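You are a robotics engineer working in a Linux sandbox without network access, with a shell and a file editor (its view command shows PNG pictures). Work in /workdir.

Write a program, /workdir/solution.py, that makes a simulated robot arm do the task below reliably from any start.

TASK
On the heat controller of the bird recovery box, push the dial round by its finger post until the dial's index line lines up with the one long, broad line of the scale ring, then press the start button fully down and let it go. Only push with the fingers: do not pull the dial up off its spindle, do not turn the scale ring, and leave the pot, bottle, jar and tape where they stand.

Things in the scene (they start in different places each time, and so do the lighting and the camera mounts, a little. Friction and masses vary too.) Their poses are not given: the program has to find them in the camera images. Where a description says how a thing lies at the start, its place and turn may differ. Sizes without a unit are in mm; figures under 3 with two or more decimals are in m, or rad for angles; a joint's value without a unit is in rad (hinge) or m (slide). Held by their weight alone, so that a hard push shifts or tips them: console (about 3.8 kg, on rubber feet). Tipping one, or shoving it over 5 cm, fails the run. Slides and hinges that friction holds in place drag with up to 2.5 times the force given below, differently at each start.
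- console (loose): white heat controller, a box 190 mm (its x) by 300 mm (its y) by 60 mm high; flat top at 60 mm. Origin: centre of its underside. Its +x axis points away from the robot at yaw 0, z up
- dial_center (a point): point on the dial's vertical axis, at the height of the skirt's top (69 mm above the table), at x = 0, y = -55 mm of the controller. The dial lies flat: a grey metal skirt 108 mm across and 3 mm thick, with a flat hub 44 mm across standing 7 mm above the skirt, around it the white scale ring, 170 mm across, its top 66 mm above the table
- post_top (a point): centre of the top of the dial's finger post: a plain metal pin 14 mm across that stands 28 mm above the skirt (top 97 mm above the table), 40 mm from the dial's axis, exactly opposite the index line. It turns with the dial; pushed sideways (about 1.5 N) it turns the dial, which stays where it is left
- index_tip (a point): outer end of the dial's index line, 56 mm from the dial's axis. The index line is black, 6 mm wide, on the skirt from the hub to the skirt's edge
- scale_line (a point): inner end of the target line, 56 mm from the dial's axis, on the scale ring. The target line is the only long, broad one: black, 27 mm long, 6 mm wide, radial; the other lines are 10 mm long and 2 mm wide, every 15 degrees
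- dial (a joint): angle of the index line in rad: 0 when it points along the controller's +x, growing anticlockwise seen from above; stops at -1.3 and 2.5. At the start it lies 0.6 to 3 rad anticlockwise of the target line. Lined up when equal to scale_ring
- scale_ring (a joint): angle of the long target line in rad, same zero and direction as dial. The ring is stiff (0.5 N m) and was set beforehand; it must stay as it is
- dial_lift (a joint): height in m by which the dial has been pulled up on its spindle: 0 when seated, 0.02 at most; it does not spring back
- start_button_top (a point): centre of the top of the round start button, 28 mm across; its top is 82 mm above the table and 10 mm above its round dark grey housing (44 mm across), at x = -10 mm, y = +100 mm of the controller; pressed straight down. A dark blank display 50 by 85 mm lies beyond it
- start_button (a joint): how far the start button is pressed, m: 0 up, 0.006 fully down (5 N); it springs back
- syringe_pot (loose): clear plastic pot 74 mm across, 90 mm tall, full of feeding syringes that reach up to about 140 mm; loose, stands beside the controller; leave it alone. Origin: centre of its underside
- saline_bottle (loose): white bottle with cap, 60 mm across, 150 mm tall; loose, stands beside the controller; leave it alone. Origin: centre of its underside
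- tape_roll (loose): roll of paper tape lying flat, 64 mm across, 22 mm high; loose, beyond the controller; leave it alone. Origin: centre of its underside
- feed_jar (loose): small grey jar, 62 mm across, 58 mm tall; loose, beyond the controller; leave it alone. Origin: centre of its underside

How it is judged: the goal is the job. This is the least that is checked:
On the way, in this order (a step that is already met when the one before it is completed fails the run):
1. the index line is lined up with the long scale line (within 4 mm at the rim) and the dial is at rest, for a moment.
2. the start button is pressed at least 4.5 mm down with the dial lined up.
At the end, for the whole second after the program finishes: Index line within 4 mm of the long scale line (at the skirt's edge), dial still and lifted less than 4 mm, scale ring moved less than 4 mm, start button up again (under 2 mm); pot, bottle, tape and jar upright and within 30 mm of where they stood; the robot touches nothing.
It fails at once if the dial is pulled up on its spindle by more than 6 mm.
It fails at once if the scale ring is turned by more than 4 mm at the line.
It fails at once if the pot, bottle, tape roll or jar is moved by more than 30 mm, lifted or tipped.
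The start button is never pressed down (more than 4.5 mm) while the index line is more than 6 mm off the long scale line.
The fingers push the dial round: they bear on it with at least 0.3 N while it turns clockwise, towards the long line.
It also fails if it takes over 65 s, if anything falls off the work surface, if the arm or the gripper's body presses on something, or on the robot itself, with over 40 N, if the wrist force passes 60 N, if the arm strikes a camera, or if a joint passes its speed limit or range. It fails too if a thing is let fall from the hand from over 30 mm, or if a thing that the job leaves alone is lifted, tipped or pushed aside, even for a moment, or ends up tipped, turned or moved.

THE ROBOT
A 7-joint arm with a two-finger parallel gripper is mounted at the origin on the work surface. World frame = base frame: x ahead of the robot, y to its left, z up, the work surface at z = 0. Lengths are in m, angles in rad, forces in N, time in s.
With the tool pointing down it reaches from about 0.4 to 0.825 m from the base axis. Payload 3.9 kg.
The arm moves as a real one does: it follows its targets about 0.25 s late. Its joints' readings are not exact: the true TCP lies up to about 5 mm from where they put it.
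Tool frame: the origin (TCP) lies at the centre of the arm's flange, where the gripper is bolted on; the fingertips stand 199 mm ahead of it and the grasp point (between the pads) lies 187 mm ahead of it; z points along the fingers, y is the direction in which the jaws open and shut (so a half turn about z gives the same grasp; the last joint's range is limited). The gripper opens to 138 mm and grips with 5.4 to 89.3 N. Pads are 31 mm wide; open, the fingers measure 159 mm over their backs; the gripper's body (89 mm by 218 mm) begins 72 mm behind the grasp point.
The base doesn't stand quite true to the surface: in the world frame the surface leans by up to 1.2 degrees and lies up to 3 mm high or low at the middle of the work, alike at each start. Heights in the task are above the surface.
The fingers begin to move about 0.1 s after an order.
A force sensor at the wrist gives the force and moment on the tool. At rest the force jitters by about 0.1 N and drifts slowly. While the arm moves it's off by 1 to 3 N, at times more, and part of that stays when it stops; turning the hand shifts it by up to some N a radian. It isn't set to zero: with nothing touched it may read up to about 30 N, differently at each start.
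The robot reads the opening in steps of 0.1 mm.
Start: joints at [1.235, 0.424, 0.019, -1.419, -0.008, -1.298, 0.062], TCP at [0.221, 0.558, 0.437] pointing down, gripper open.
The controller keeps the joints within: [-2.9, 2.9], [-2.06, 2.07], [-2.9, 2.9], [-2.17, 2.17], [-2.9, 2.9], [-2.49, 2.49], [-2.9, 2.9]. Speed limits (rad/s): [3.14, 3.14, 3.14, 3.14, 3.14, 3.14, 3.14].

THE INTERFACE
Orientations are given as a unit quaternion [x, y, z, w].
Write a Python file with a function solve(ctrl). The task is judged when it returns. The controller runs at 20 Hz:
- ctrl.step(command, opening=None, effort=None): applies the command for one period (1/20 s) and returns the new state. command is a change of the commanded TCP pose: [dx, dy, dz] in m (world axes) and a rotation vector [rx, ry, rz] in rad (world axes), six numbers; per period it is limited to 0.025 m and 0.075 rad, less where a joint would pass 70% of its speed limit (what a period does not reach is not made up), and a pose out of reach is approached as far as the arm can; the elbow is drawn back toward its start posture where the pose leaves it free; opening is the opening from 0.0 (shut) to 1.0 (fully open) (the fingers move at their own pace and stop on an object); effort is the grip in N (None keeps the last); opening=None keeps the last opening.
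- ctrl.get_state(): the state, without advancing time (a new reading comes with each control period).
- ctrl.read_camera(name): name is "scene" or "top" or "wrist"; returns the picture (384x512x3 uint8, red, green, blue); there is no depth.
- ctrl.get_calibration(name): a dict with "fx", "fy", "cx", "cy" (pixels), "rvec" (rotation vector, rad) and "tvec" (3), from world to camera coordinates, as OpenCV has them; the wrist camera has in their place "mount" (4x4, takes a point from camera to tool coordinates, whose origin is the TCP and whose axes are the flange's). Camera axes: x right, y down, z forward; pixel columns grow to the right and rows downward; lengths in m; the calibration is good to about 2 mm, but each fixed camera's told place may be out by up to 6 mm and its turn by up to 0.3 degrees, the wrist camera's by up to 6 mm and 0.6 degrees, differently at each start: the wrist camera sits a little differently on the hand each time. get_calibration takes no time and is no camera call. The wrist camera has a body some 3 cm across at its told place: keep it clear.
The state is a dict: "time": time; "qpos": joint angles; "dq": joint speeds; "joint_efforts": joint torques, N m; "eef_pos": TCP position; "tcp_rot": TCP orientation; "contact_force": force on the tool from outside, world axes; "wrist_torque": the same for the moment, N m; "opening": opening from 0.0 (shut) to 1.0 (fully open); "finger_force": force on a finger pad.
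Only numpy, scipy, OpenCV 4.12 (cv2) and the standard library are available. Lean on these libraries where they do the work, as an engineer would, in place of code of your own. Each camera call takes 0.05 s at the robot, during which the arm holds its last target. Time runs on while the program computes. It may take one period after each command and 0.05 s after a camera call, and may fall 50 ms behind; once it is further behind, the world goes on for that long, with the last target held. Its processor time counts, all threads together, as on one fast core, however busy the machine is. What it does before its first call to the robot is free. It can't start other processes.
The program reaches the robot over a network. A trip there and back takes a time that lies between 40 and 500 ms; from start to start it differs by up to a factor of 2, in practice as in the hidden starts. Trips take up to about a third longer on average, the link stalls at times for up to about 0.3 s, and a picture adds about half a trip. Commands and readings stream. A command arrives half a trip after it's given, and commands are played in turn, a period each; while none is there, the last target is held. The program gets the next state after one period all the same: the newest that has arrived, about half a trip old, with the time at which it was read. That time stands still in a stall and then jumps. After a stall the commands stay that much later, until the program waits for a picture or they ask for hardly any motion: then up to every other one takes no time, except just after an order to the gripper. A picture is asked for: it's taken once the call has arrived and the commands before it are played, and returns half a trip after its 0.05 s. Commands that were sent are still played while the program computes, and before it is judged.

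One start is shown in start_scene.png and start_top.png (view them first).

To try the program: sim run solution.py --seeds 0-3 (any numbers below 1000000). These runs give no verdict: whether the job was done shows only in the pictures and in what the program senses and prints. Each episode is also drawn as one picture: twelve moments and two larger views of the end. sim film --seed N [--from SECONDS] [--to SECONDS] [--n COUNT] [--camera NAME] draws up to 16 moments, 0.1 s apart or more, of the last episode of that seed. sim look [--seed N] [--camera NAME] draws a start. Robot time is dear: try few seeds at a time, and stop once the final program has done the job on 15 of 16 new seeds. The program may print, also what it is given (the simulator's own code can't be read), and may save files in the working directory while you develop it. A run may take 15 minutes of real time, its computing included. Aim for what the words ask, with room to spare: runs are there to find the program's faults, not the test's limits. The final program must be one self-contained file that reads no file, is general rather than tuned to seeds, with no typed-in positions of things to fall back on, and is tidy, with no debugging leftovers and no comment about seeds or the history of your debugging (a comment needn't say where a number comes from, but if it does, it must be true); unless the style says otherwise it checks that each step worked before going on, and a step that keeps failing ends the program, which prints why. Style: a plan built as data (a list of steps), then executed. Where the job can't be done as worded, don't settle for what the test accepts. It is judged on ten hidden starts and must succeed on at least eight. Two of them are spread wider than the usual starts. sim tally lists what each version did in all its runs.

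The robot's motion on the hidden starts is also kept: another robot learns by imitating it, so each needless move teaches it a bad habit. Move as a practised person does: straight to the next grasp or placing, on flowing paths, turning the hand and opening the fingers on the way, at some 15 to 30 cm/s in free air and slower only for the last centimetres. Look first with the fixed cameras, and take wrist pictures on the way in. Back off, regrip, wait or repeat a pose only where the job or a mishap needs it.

View /workdir/start_scene.png

View /workdir/start_top.png

```bash
cd /workdir; ls -la; sim --help; sim run --help; sim look --help; sim film --help; nproc; python3 -c "import cv2,scipy,numpy;print(cv2.__version__,scipy.__version__,numpy.__version__)"
```

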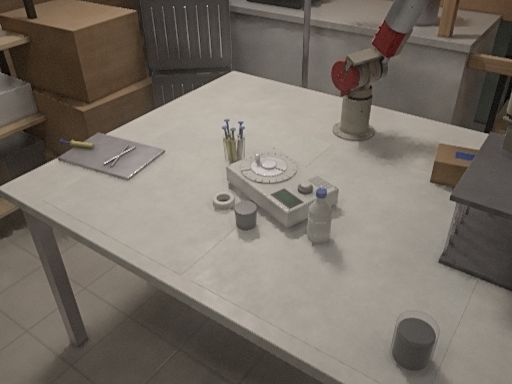

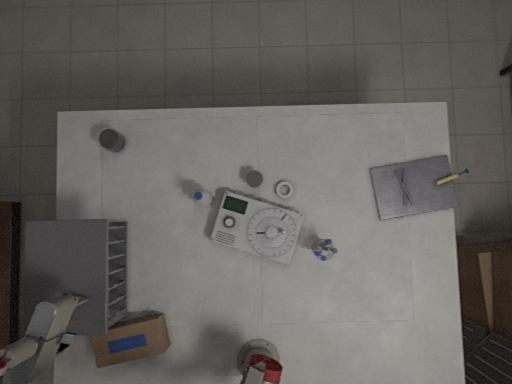

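```text
total 492
drwxr-xr-x  3 agent agent   4096 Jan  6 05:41 .
drwxr-xr-x 23 root  root    4096 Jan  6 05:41 ..
drwxr-xr-x  2 agent agent   4096 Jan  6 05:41 pics
-rw-r--r--  1 agent agent 253540 Jan  1  1970 start_scene.png
-rw-r--r--  1 agent agent 233514 Jan  1  1970 start_top.png
usage: sim [-h] {run,look,film,tally} ...

positional arguments:
  {run,look,film,tally}

options:
  -h, --help            show this help message and exit
usage: sim run [-h] [--seeds SEEDS] [--film] program

positional arguments:
  program

options:
  -h, --help     show this help message and exit
  --seeds SEEDS
  --film
usage: sim look [-h] [--seed SEED] [--camera CAMERA]

options:
  -h, --help       show this help message and exit
  --seed SEED
  --camera CAMERA
usage: sim film [-h] [--seed SEED] [--from START] [--to STOP] [--n N]
                [--camera CAMERA]

options:
  -h, --help       show this help message and exit
  --seed SEED
  --from START
  --to STOP
  --n N
  --camera CAMERA
4
4.12.0 1.16.1 2.3.5
```

```bash
cd /workdir; for s in 0 1 2 3 4 5 6 7; do sim look --seed $s --camera top; done; sim look --seed 0 --camera wrist; sim look --seed 0; ls -la pics; sim tally
```

```text
picture: /workdir/pics/look_1.png
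picture: /workdir/pics/look_2.png
picture: /workdir/pics/look_3.png
picture: /workdir/pics/look_4.png
picture: /workdir/pics/look_5.png
picture: /workdir/pics/look_6.png
picture: /workdir/pics/look_7.png
picture: /workdir/pics/look_8.png
picture: /workdir/pics/look_9.png
picture: /workdir/pics/look_10.png
total 2292
drwxr-xr-x 2 agent agent   4096 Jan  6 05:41 .
drwxr-xr-x 3 agent agent   4096 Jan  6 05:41 ..
-rw-r--r-- 1 agent agent 226657 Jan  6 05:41 look_1.png
-rw-r--r-- 1 agent agent 249811 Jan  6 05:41 look_10.png
-rw-r--r-- 1 agent agent 227789 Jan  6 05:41 look_2.png
-rw-r--r-- 1 agent agent 231801 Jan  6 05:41 look_3.png
-rw-r--r-- 1 agent agent 231670 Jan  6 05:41 look_4.png
-rw-r--r-- 1 agent agent 226412 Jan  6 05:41 look_5.png
-rw-r--r-- 1 agent agent 232906 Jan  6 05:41 look_6.png
-rw-r--r-- 1 agent agent 230045 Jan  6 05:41 look_7.png
-rw-r--r-- 1 agent agent 226964 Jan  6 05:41 look_8.png
-rw-r--r-- 1 agent agent 235646 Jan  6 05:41 look_9.png
no runs yet
```

```bash
cd /workdir; python3 -c "
import cv2,numpy as np
ims=[cv2.resize(cv2.imread(f'pics/look_{i}.png')[130:320,160:370],None,fx=2.3,fy=2.3,interpolation=cv2.INTER_CUBIC) for i in range(1,9)]
cv2.imwrite('m.png',np.vstack([np.hstack(ims[:4]),np.hstack(ims[4:])]))"
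```

View /workdir/m.png

View /workdir/pics/look_9.png

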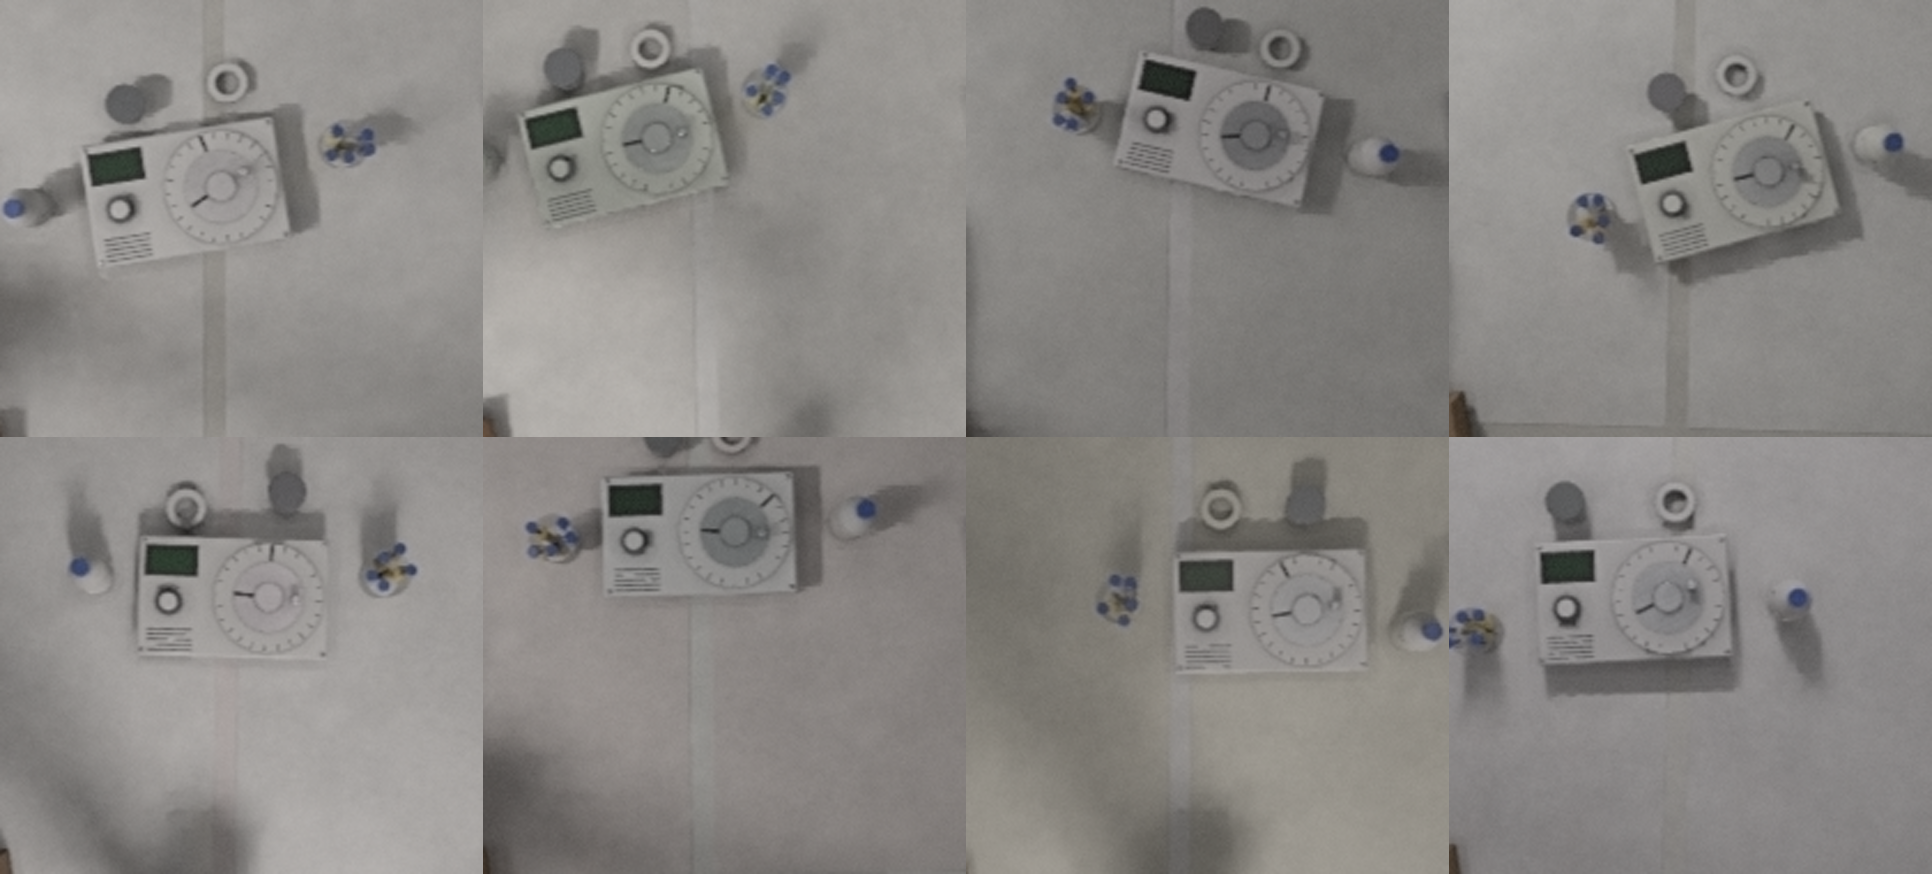

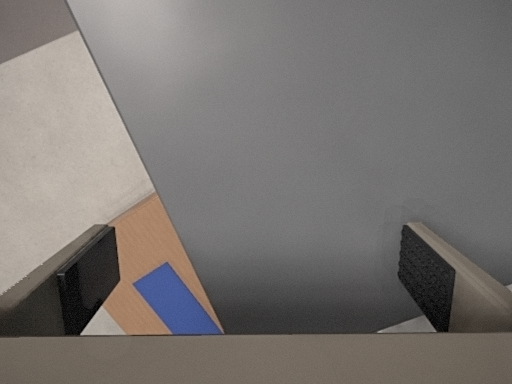

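```bash
cd /workdir; mkdir -p dev; cat > dev/p0.py <<'E'
import numpy as np, cv2, pickle, time
def solve(ctrl):
    np.set_printoptions(precision=4,suppress=True)
    s=ctrl.get_state(); print(s)
    d={'s':s}
    for n in ['top','scene','wrist']:
        c=ctrl.get_calibration(n); print(n,c); d[n]=(c,ctrl.read_camera(n)); print(ctrl.get_state()['time'])
    for i in range(30):
        s=ctrl.step([0,0,0.004 if i<10 else 0,0,0,0],opening=0.0); print(round(s['time'],3),s['eef_pos'],s['opening'],s['contact_force'])
    d['closed']=ctrl.read_camera('wrist')
    pickle.dump(d,open('dev/p0.pkl','wb'))
    cv2.imwrite('dev/closed.png',d['closed'][...,::-1])
E
sim run dev/p0.py --seeds 0
```

```text
seed 0: ran (3.48 s)
  peaks (forces smoothed over 0.04 s; joint_speed as a share of its limit): {'wrist_N': 0.77, 'joint_speed': 0.05}
  printed:
    {'time': 0.0, 'qpos': array([ 1.2388,  0.4243,  0.026 , -1.4198, -0.0038, -1.3002,  0.0631]), 'dq': array([ 0.0025, -0.0006, -0.0028,  0.0007, -0.0129,  0.0058, -0.005 ]), 'joint_efforts': array([ -1.3731, -41.7359,  -1.8181,  19.5144,  -0.794 ,  -0.0004,
             0.0592]), 'eef_pos': array([0.2156, 0.5599, 0.4367]), 'tcp_rot': array([ 0.8252,  0.5648, -0.0032, -0.002 ]), 'contact_force': array([  7.152 ,  13.694 , -22.9341]), 'wrist_torque': array([ 0.3305, -0.4255, -0.1534]), 'finger_force': 0.0, 'opening': 1.0000436109899693}
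    top {'fx': 359.14000152271444, 'fy': 359.14000152271444, 'cx': 256.94169484677553, 'cy': 192.55093601331552, 'rvec': array([ 2.1949, -2.2103,  0.0648]), 'tvec': array([-0.0088,  0.6084,  1.2949])}
    0.125
    scene {'fx': 478.04822364721844, 'fy': 478.04822364721844, 'cx': 261.35596066285837, 'cy': 185.96785200236917, 'rvec': array([ 1.1211,  2.1703, -1.143 ]), 'tvec': array([ 0.334 , -0.2047,  1.7706])}
    0.2667
    wrist {'fx': 387.3093958517065, 'fy': 387.3093958517065, 'cx': 264.92740312988724, 'cy': 188.30778244235873, 'mount': array([[ 0.0006, -0.9679, -0.2512,  0.0741],
           [ 1.    ,  0.0008, -0.0006,  0.0057],
           [ 0.0008, -0.2512,  0.9679,  0.0197],
           [ 0.    ,  0.    ,  0.    ,  1.    ]])}
    0.4667
    0.508 [0.2153 0.56   0.4368] 1.0000436109899693 [  6.99    13.3096 -23.1787]
    0.558 [0.2151 0.5601 0.4368] 1.0000436109899693 [  6.347   13.6463 -23.2481]
    0.608 [0.2151 0.5601 0.4368] 1.0000436109899693 [  6.4893  13.6318 -23.1124]
    0.658 [0.2153 0.56   0.4368] 0.9920191888355865 [  7.077   13.3594 -23.6433]
    0.708 [0.2152 0.5601 0.4377] 0.9328390754470125 [  5.955   13.5967 -23.8205]
    0.717 [0.2152 0.5602 0.4379] 0.9197993894461404 [  6.1188  13.6624 -24.0761]
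    0.817 [0.2163 0.5599 0.4427] 0.7382468382032271 [  6.0707  13.9065 -22.8915]
    0.858 [0.217  0.5596 0.4452] 0.6569995638901003 [  7.2209  12.9949 -23.2643]
    0.908 [0.2179 0.5592 0.4485] 0.5587003924989096 [  6.7203  13.4975 -23.833 ]
    0.967 [0.219  0.5587 0.4524] 0.44334932402965543 [  6.4589  13.3808 -23.866 ]
    1.008 [0.2196 0.5585 0.4552] 0.36109899694723063 [  7.4349  14.0827 -23.5991]
    1.058 [0.2201 0.5583 0.4588] 0.26179677278674224 [  6.7479  14.3655 -23.2505]
    1.108 [0.2206 0.558  0.4625] 0.16349760139555167 [  6.9071  14.1636 -23.5375]
    1.167 [0.2212 0.5578 0.4669] 0.05717400784997819 [  7.0882  13.7067 -23.2075]
    1.217 [0.2216 0.5576 0.4702] 0.02006105538595726 [  7.7399  14.1124 -23.1142]
    1.267 [0.2218 0.5575 0.4726] 0.007021369385085041 [  6.8137  13.8154 -22.4792]
    1.317 [0.222  0.5573 0.4741] 0.0030091583078935887 [  6.2246  13.8636 -22.894 ]
    1.358 [0.2221 0.5573 0.475 ] 0.0030091583078935887 [  6.6579  14.2408 -23.0619]
    1.417 [0.2222 0.5572 0.4758] 0.0030091583078935887 [  6.6589  14.1307 -23.4024]
    1.458 [0.2222 0.5572 0.4761] 0.0030091583078935887 [  6.9097  13.9387 -23.3389]
    1.508 [0.2222 0.5572 0.4765] 0.0030091583078935887 [  7.0802  14.143  -23.2763]
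    1.567 [0.2223 0.5572 0.4767] 0.0030091583078935887 [  6.7016  13.9935 -23.1601]
    1.617 [0.2223 0.5571 0.4769] 0.0030091583078935887 [  6.8356  14.058  -23.1223]
    1.667 [0.2223 0.5571 0.477 ] 0.0030091583078935887 [  7.0816  14.0685 -23.2573]
    1.708 [0.2223 0.5571 0.477 ] 0.0030091583078935887 [  6.98    14.1183 -23.228 ]
    1.767 [0.2222 0.5572 0.4771] 0.0030091583078935887 [  7.1573  14.2677 -23.5313]
    1.817 [0.2219 0.5574 0.4771] 0.0030091583078935887 [  6.9853  14.0517 -23.4684]
    1.867 [0.2217 0.5575 0.4771] 0.0030091583078935887 [  7.0632  14.0347 -23.2465]
    1.917 [0.2216 0.5575 0.4772] 0.0030091583078935887 [  7.2901  13.9369 -23.2541]
    1.967 [0.2215 0.5576 0.4772] 0.0030091583078935887 [  7.3035  13.9802 -23.3371]
seed 0 drawn, picture: /workdir/pics/film_1_0.png
1 run
```

View /workdir/pics/film_1_0.png

View /workdir/dev/closed.png

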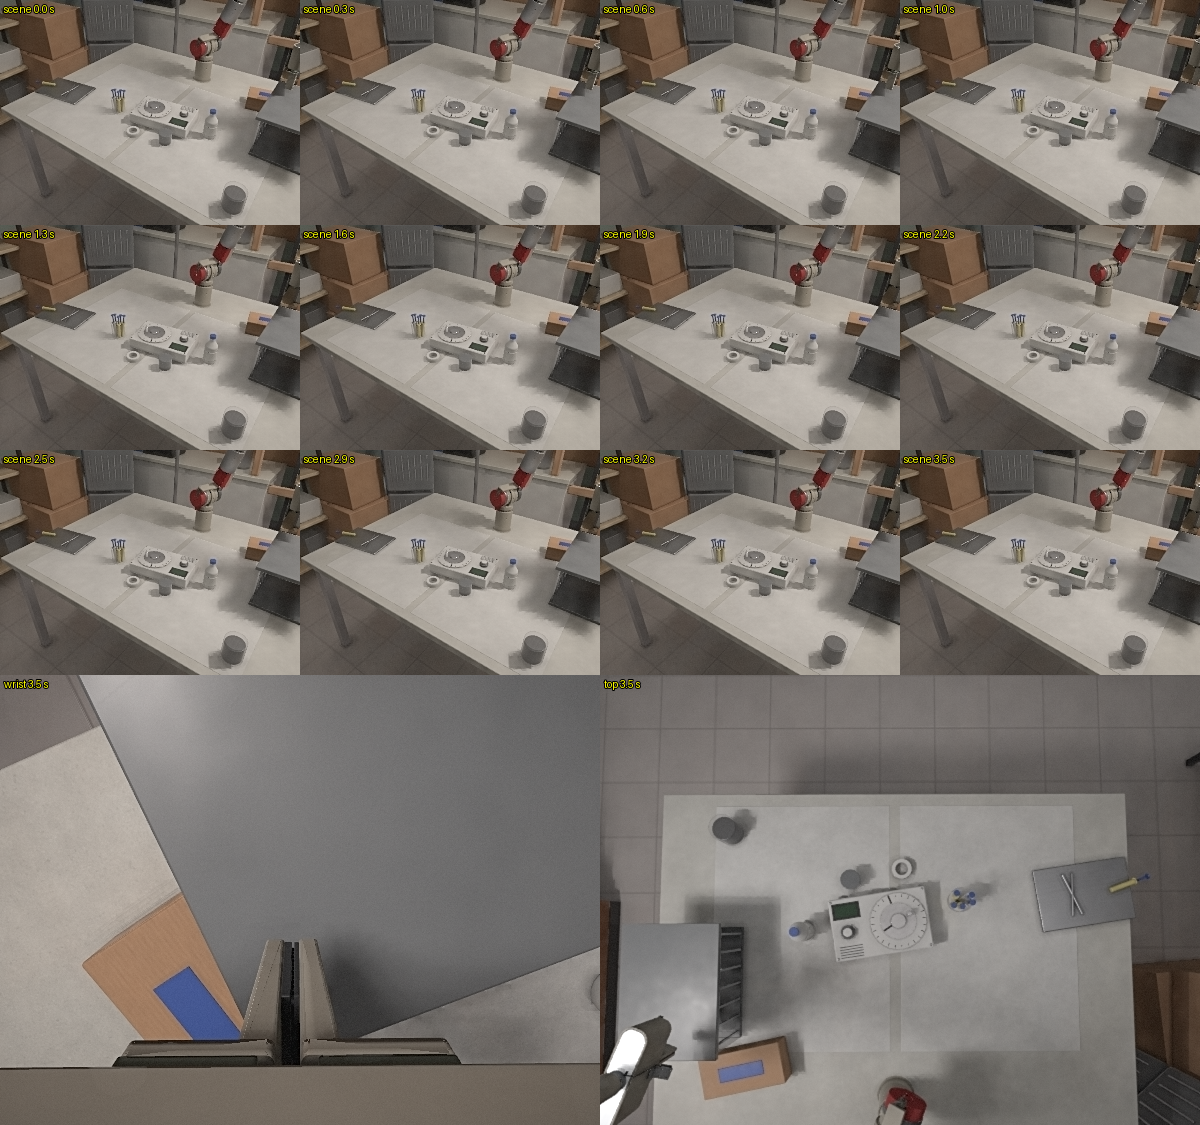

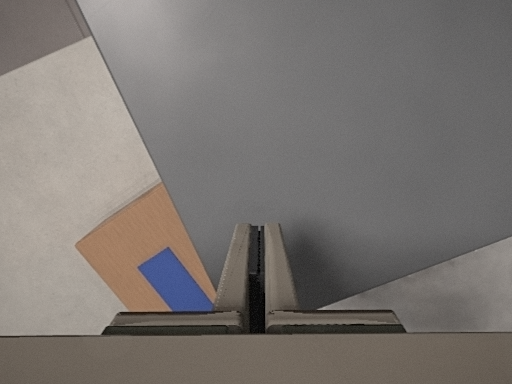

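```bash
cd /workdir; for s in 8 9 10 11 12 13 14 15 16 17 18 19 20 21 22 23; do sim look --seed $s --camera top >/dev/null; done; cat > dev/a.py <<'E'
import pickle,cv2,numpy as np
d=pickle.load(open('dev/p0.pkl','rb'))
for n in ['top','scene']:
    c,im=d[n]; R=cv2.Rodrigues(c['rvec'])[0]; print(n,-R.T@c['tvec'])
cv2.imwrite('m.png',np.hstack([cv2.resize(d[n][1][...,::-1],None,fx=2,fy=2,interpolation=cv2.INTER_CUBIC) for n in ['top','scene']]))
ims=[cv2.resize(cv2.imread(f'pics/look_{i}.png')[110:320,150:380],None,fx=2,fy=2,interpolation=cv2.INTER_CUBIC) for i in range(11,27)]
cv2.imwrite('m2.png',np.vstack([np.hstack(ims[i:i+4]) for i in range(0,16,4)]))
E
python3 dev/a.py
```

View /workdir/m.png

View /workdir/m2.png

```text
top [0.5458324  0.00165583 1.32258182]
scene [1.49113898 0.62638822 0.82020169]
```

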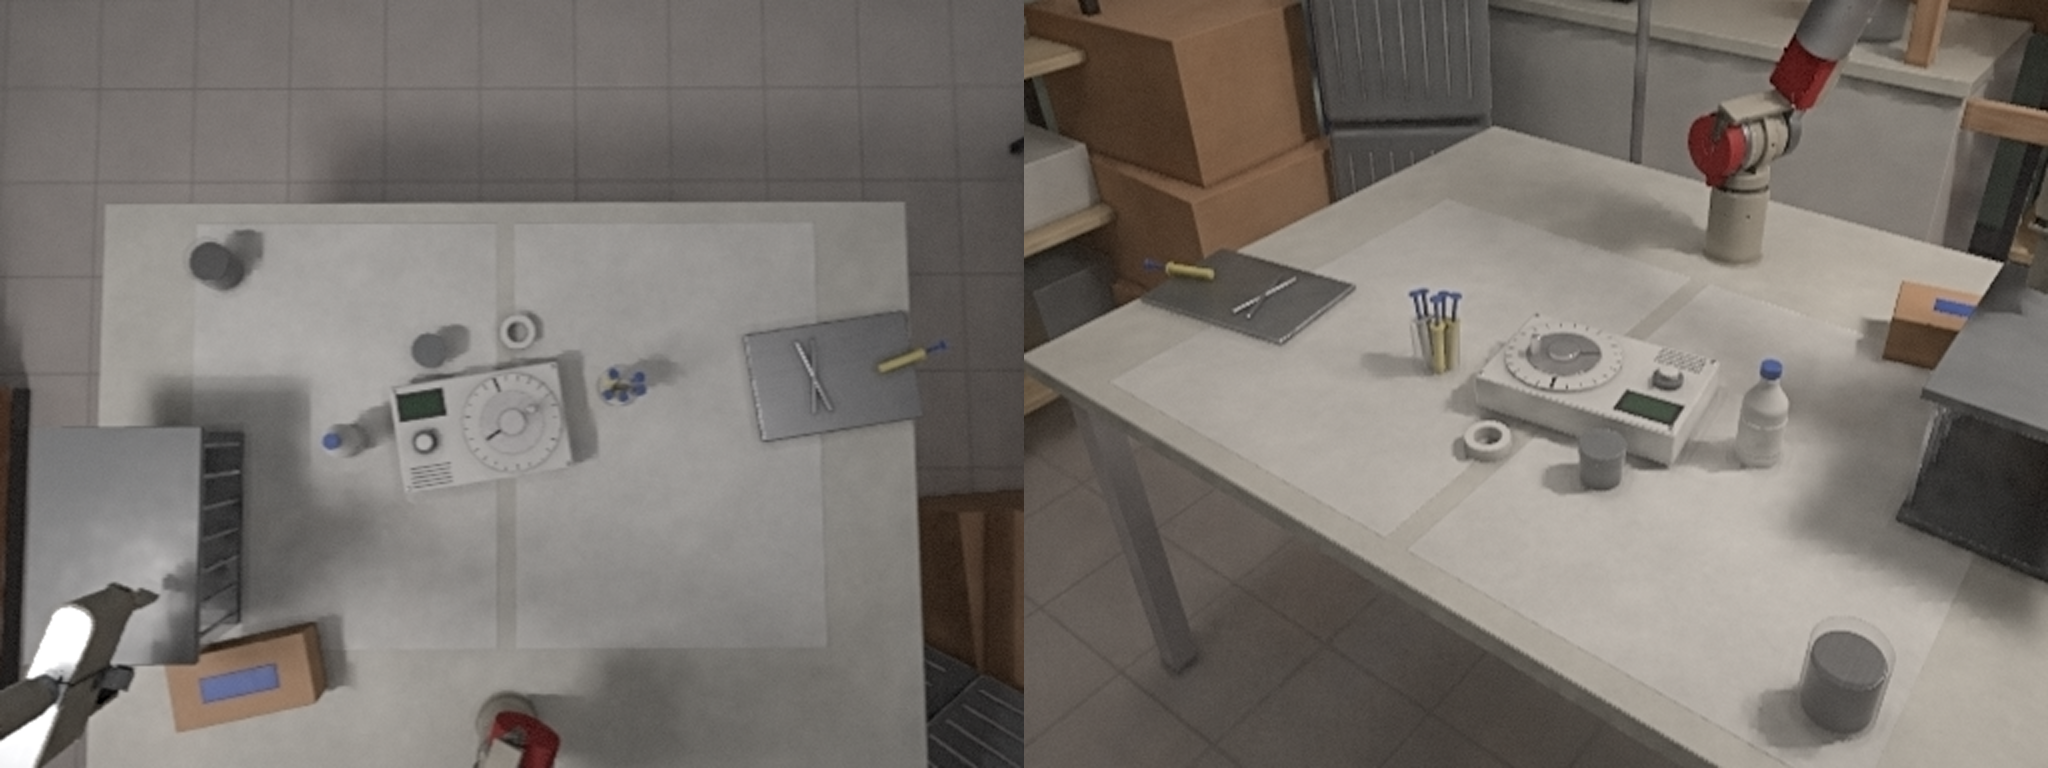

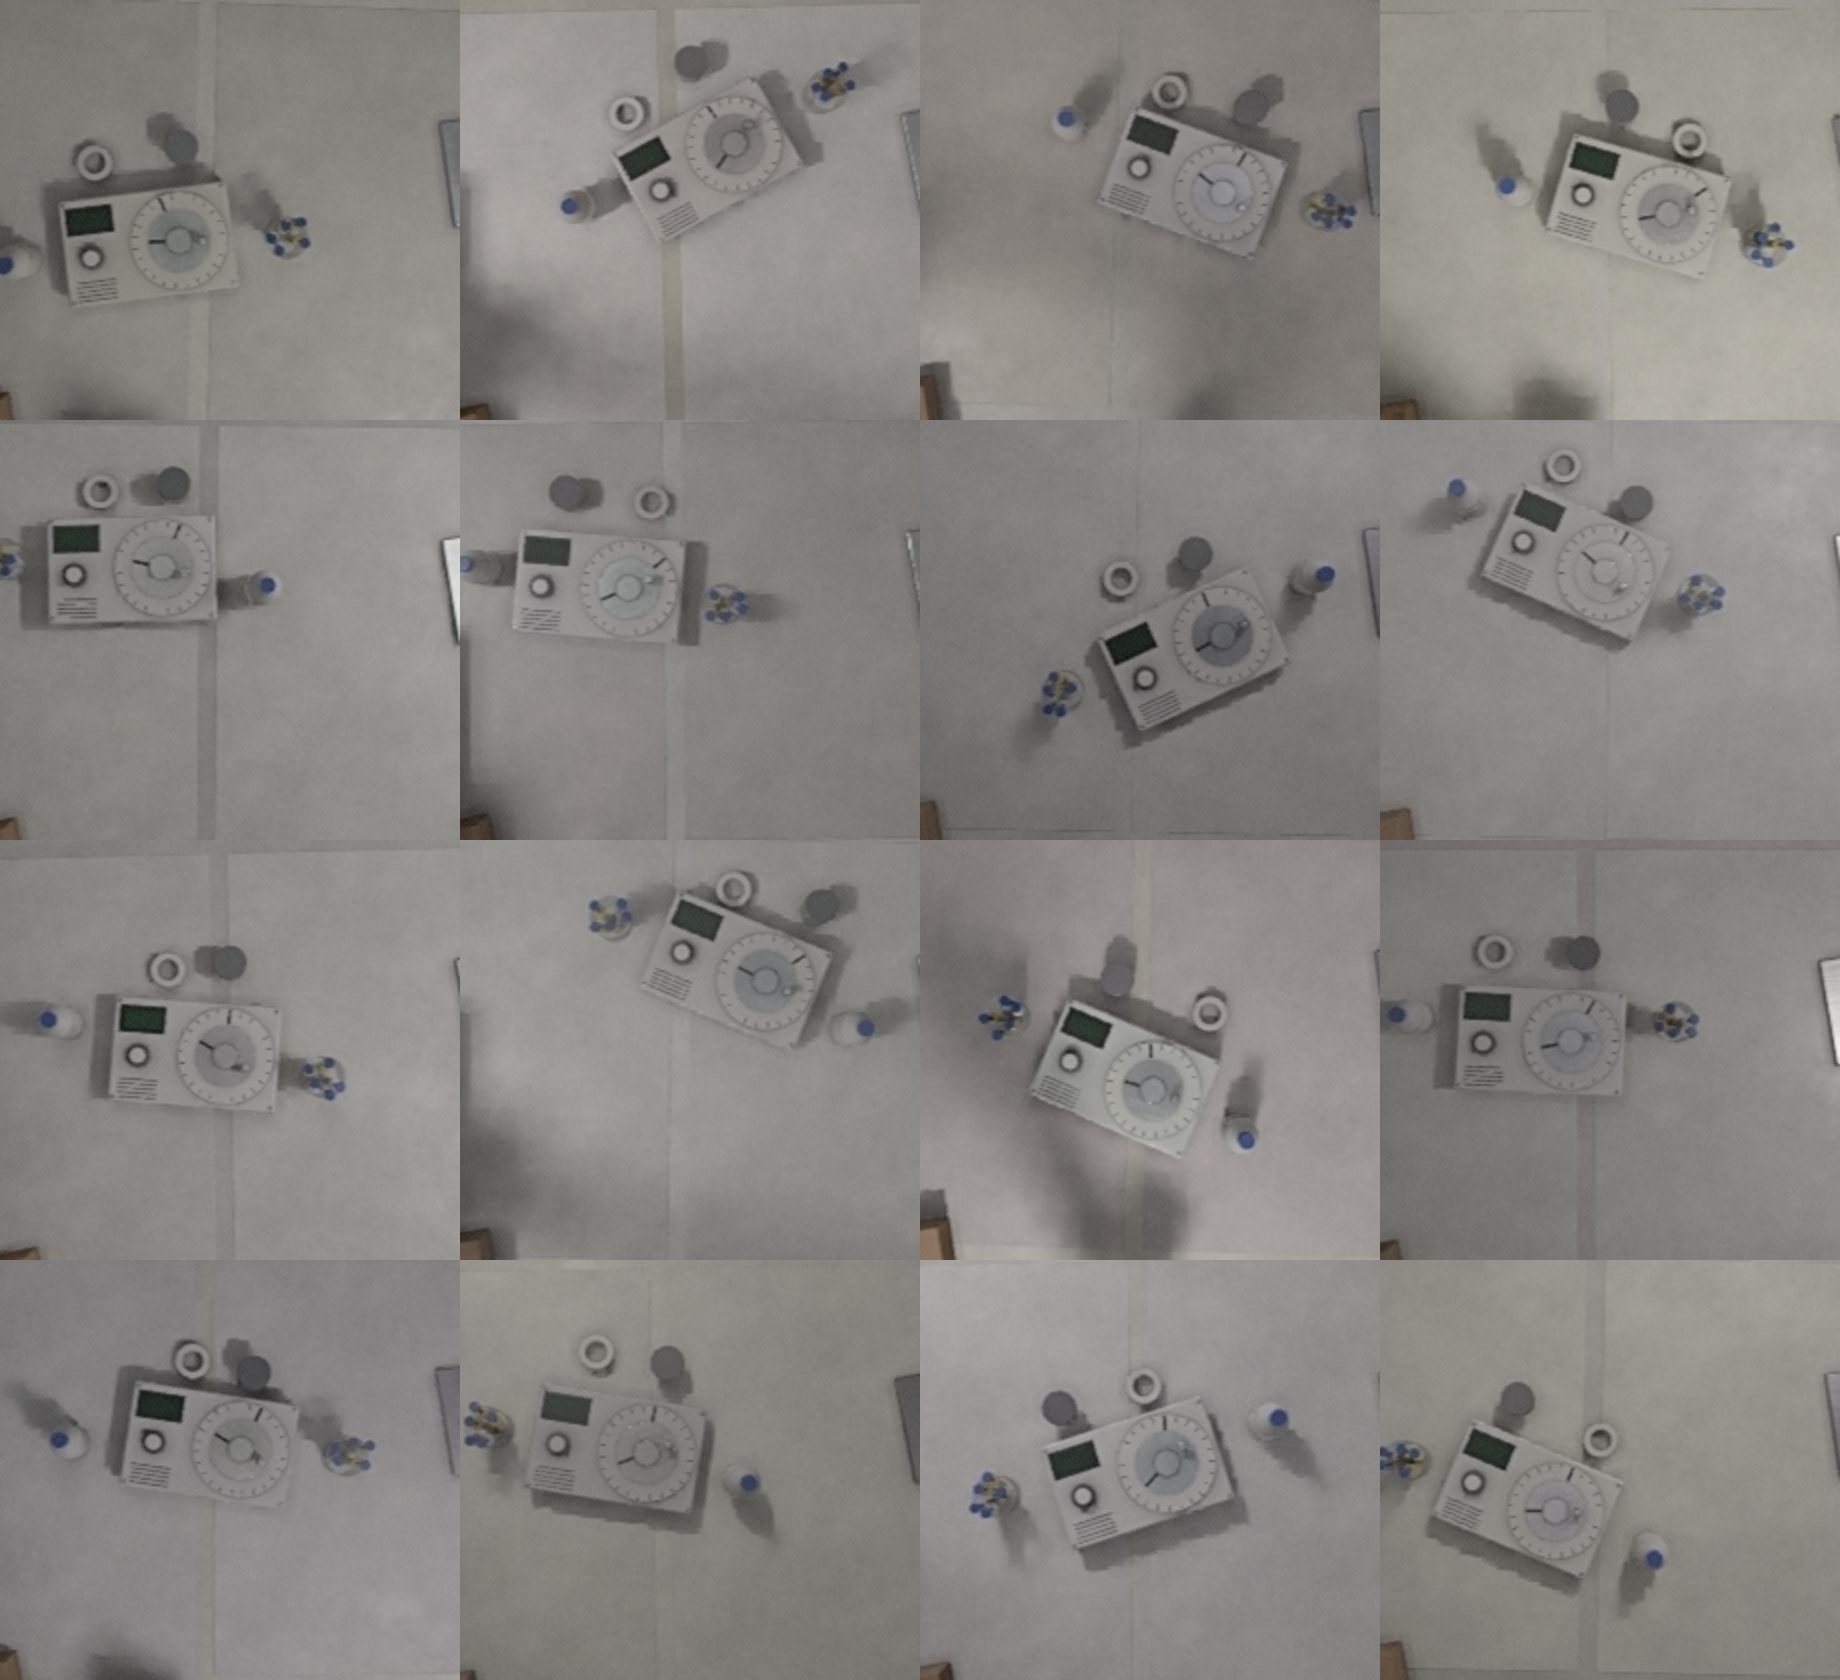

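```bash
cd /workdir; cat > dev/top.py <<'E'
import numpy as np, cv2
from scipy import ndimage, optimize
from scipy.spatial.transform import Rotation

DIAL_XY = np.array([0.0, -0.055]); BUTTON_XY=np.array([-0.010,0.100])
def unit(a):
    return np.stack([np.cos(a), np.sin(a), np.zeros_like(a)], -1)
class View:
    def __init__(s, image, cal, R, t):
        s.grey = cv2.cvtColor(image, cv2.COLOR_RGB2GRAY).astype(np.float32)
        s.K=np.array([[cal['fx'],0,cal['cx']],[0,cal['fy'],cal['cy']],[0,0,1]]); s.R=R; s.t=t
    def project(s,p):
        q=(p@s.R.T+s.t)@s.K.T
        return q[...,:2]/q[...,2:]
    def sample(s,p):
        uv=s.project(p).astype(np.float32)
        return cv2.remap(s.grey,uv[...,0],uv[...,1],cv2.INTER_LINEAR,borderMode=cv2.BORDER_REPLICATE)
def grid(c,half,step,z,yaw=0):
    u=np.arange(-round(half/step),round(half/step)+1)*step
    return np.array([c[0],c[1],z])+u[:,None,None]*unit(yaw)+u[None,:,None]*unit(yaw+np.pi/2)
E
cat > dev/a.py <<'E'
import pickle,sys; sys.path.insert(0,'dev')
from top import *
d=pickle.load(open('dev/p0.pkl','rb'))
c,im=d['top']; v=View(im,c,cv2.Rodrigues(c['rvec'])[0],c['tvec'])
g=v.sample(grid([0.565,0.055],0.2,0.0005,0.064,0.165))
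cv2.imwrite('m.png',g*1.4)
E
python3 dev/a.py
```

View /workdir/m.png

```text
[ WARN:0@0.339] global loadsave.cpp:1063 imwrite_ Unsupported depth image for selected encoder is fallbacked to CV_8U.
```

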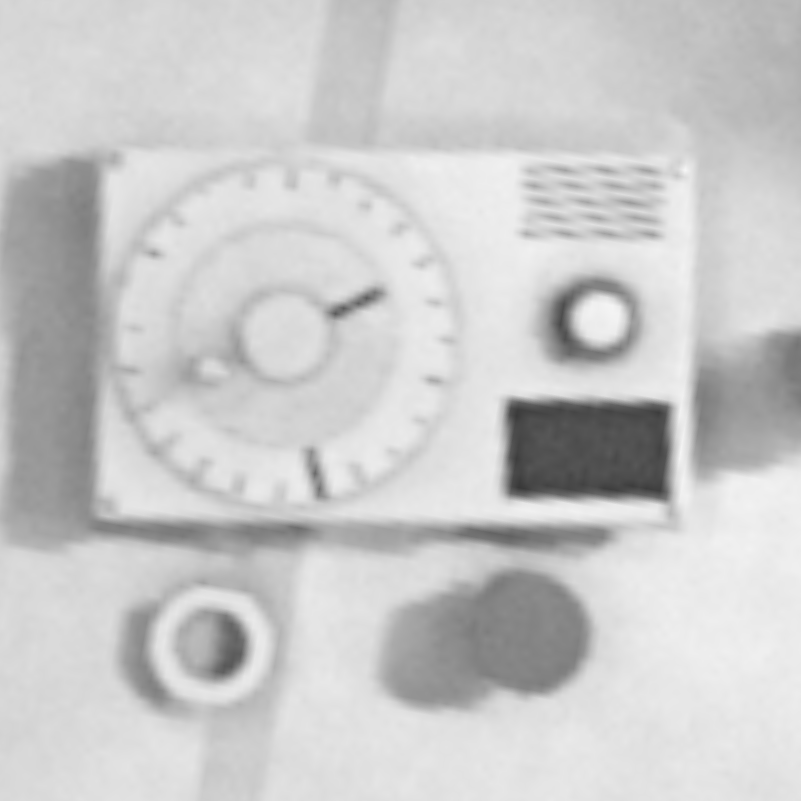

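```bash
cd /workdir; cat >> dev/top.py <<'E'
CELL=0.004
def panel_templates():
    out=[]
    u=(np.arange(-27*3-1,27*3+2))*CELL/3
    X,Y=np.meshgrid(u,u,indexing='ij')
    for yaw in np.radians(np.arange(-180,180,4)):
        x=X*np.cos(yaw)+Y*np.sin(yaw)+BUTTON_XY[0]; y=-X*np.sin(yaw)+Y*np.cos(yaw)+BUTTON_XY[1]
        t=np.zeros_like(x)
        r=np.hypot(x-BUTTON_XY[0],y-BUTTON_XY[1])
        t[(r>0.014)&(r<0.022)]=-0.7
        t[(abs(x-0.055)<0.025)&(abs(y-0.096)<0.0425)]=-1
        t[(abs(x+0.068)<0.02)&(abs(y-0.098)<0.035)]=-0.25
        m=((abs(x)<0.090)&(y>0.038)&(y<0.146)).astype(np.float32)
        t=cv2.resize(t.astype(np.float32),(55,55),interpolation=cv2.INTER_AREA); m=(cv2.resize(m,(55,55),interpolation=cv2.INTER_AREA)>0.5).astype(np.float32)
        out.append((yaw,t,m))
    return out
def find_panel(v,T):
    g=grid([0.6,0],0.48,CELL,0.066)
    im=v.sample(g)
    best=(-1,)
    for yaw,t,m in T:
        if abs(yaw)>1.6: continue
        sc=np.nan_to_num(cv2.matchTemplate(im,t,cv2.TM_CCOEFF_NORMED,mask=m),posinf=0)
        _,s,_,(j,i)=cv2.minMaxLoc(sc)
        if s>best[0]: best=(s,yaw,g[i+27,j+27])
    return best
A=np.arange(240)*2*np.pi/240
def tick_centre(v,c,half,step):
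    C=grid(c,half,step,c[2]).reshape(-1,3)
    s=np.log(v.sample(C[:,None]+0.078*unit(A[::2]))+5)
    s=np.clip(s-ndimage.median_filter(s,(1,5),mode='wrap'),-0.3,0.05)
    h=abs(s@np.exp(24j*A[::2]))/120
    k=h.argmax(); return C[k],h[k]
def line_angle(v,c,z,r0,r1):
    r=np.linspace(r0,r1,10)
    s=np.log(v.sample(np.array([c[0],c[1],z])+r[:,None,None]*unit(A))+5)
    d=ndimage.grey_closing(s,size=(1,19),mode='wrap')-s
    p=ndimage.gaussian_filter1d(np.percentile(d,30,axis=0),1,mode='wrap'); k=p.argmax()
    return A[k],p[k],np.roll(p,-k)[12:-12].max()
def survey(v,T):
    s,yaw,b=find_panel(v,T)
    d=DIAL_XY-BUTTON_XY
    c0=b+d[0]*unit(yaw)+d[1]*unit(yaw+np.pi/2)
    c,h=tick_centre(v,c0,0.014,0.001)
    return s,yaw,b,c,c-c0,h,line_angle(v,c,0.069,0.026,0.051),line_angle(v,c,0.066,0.059,0.080)
E
cat > dev/a.py <<'E'
import pickle,sys,time; sys.path.insert(0,'dev')
from top import *
np.set_printoptions(precision=3,suppress=True)
d=pickle.load(open('dev/p0.pkl','rb'))
c,im=d['top']; T=panel_templates(); cv2.setNumThreads(1)
for i in list(range(1,9))+list(range(11,27)):
    v=View(cv2.imread(f'pics/look_{i}.png')[...,::-1].copy(),c,cv2.Rodrigues(c['rvec'])[0],c['tvec'])
    t=time.time(); s,yaw,b,cc,dc,h,a1,a2=survey(v,T)
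    print(i,'%.2f %.2f'%(s,yaw),cc[:2],dc[:2]*1000,'%.3f'%h,np.array(a1),np.array(a2),'%.2f'%(time.time()-t))
E
python3 dev/a.py
```

```text
1 0.94 0.14 [ 0.542 -0.008] [3. 0.] 0.032 [2.147 0.532 0.076] [0.393 0.369 0.079] 0.26
2 0.90 0.21 [0.617 0.064] [7. 2.] 0.030 [1.78  0.493 0.052] [6.048 0.347 0.031] 0.26
3 0.92 -0.21 [ 0.619 -0.112] [-3.  2.] 0.030 [1.571 0.522 0.028] [5.995 0.407 0.154] 0.26
4 0.94 0.28 [ 0.564 -0.157] [-4.  1.] 0.032 [1.78  0.563 0.06 ] [5.76  0.319 0.104] 0.26
5 0.91 0.00 [ 0.582 -0.08 ] [-4.  3.] 0.032 [1.44  0.543 0.023] [6.205 0.342 0.019] 0.26
6 0.94 0.07 [ 0.682 -0.056] [-7.  2.] 0.034 [1.492 0.501 0.056] [5.472 0.432 0.099] 0.27
7 0.92 0.07 [ 0.563 -0.19 ] [-6.  0.] 0.032 [1.754 0.442 0.091] [0.497 0.349 0.046] 0.27
8 0.93 0.07 [ 0.581 -0.005] [-4.  1.] 0.029 [1.99  0.467 0.026] [5.838 0.327 0.012] 0.27
11 0.93 0.14 [0.476 0.05 ] [-3.  2.] 0.030 [1.597 0.639 0.046] [0.445 0.388 0.016] 0.27
12 0.92 0.49 [ 0.644 -0.117] [2. 3.] 0.036 [2.513 0.419 0.063] [0.602 0.296 0.081] 0.26
13 0.93 -0.35 [ 0.558 -0.165] [2. 4.] 0.035 [0.89  0.444 0.041] [5.733 0.376 0.024] 0.26
14 0.92 -0.28 [ 0.521 -0.141] [2. 3.] 0.032 [1.728 0.476 0.043] [5.315 0.44  0.02 ] 0.27
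15 0.92 0.00 [0.638 0.079] [4. 2.] 0.034 [1.335 0.621 0.043] [5.89  0.329 0.018] 0.28
16 0.93 -0.07 [0.602 0.068] [-1.  3.] 0.030 [1.963 0.453 0.123] [5.393 0.359 0.059] 0.27
17 0.95 0.42 [ 0.518 -0.165] [2. 1.] 0.032 [2.068 0.492 0.106] [0.419 0.392 0.022] 0.27
18 0.92 -0.42 [ 0.63 -0.03] [4. 4.] 0.029 [0.812 0.408 0.033] [5.76  0.309 0.015] 0.27
19 0.93 -0.07 [ 0.518 -0.03 ] [-1.  1.] 0.031 [1.047 0.533 0.112] [6.178 0.297 0.021] 0.27
20 0.95 -0.42 [ 0.649 -0.172] [ 3. -2.] 0.029 [1.1   0.383 0.028] [5.288 0.364 0.059] 0.27
21 0.90 -0.35 [ 0.459 -0.043] [-5.  6.] 0.032 [1.257 0.443 0.039] [0.052 0.415 0.015] 0.28
22 0.92 -0.07 [0.544 0.03 ] [5. 1.] 0.028 [1.754 0.526 0.037] [5.76  0.335 0.017] 0.27
23 0.92 -0.14 [ 0.564 -0.056] [0. 3.] 0.030 [0.995 0.542 0.072] [5.786 0.484 0.02 ] 0.27
24 0.93 -0.14 [0.557 0.037] [-7.  0.] 0.036 [1.885 0.394 0.04 ] [6.1  0.32 0.02] 0.26
25 0.94 0.35 [ 0.54  -0.067] [-6. -1.] 0.035 [2.409 0.474 0.078] [0.026 0.432 0.018] 0.26
26 0.94 -0.42 [0.458 0.056] [4. 2.] 0.032 [1.545 0.573 0.034] [5.89  0.366 0.018] 0.26
```

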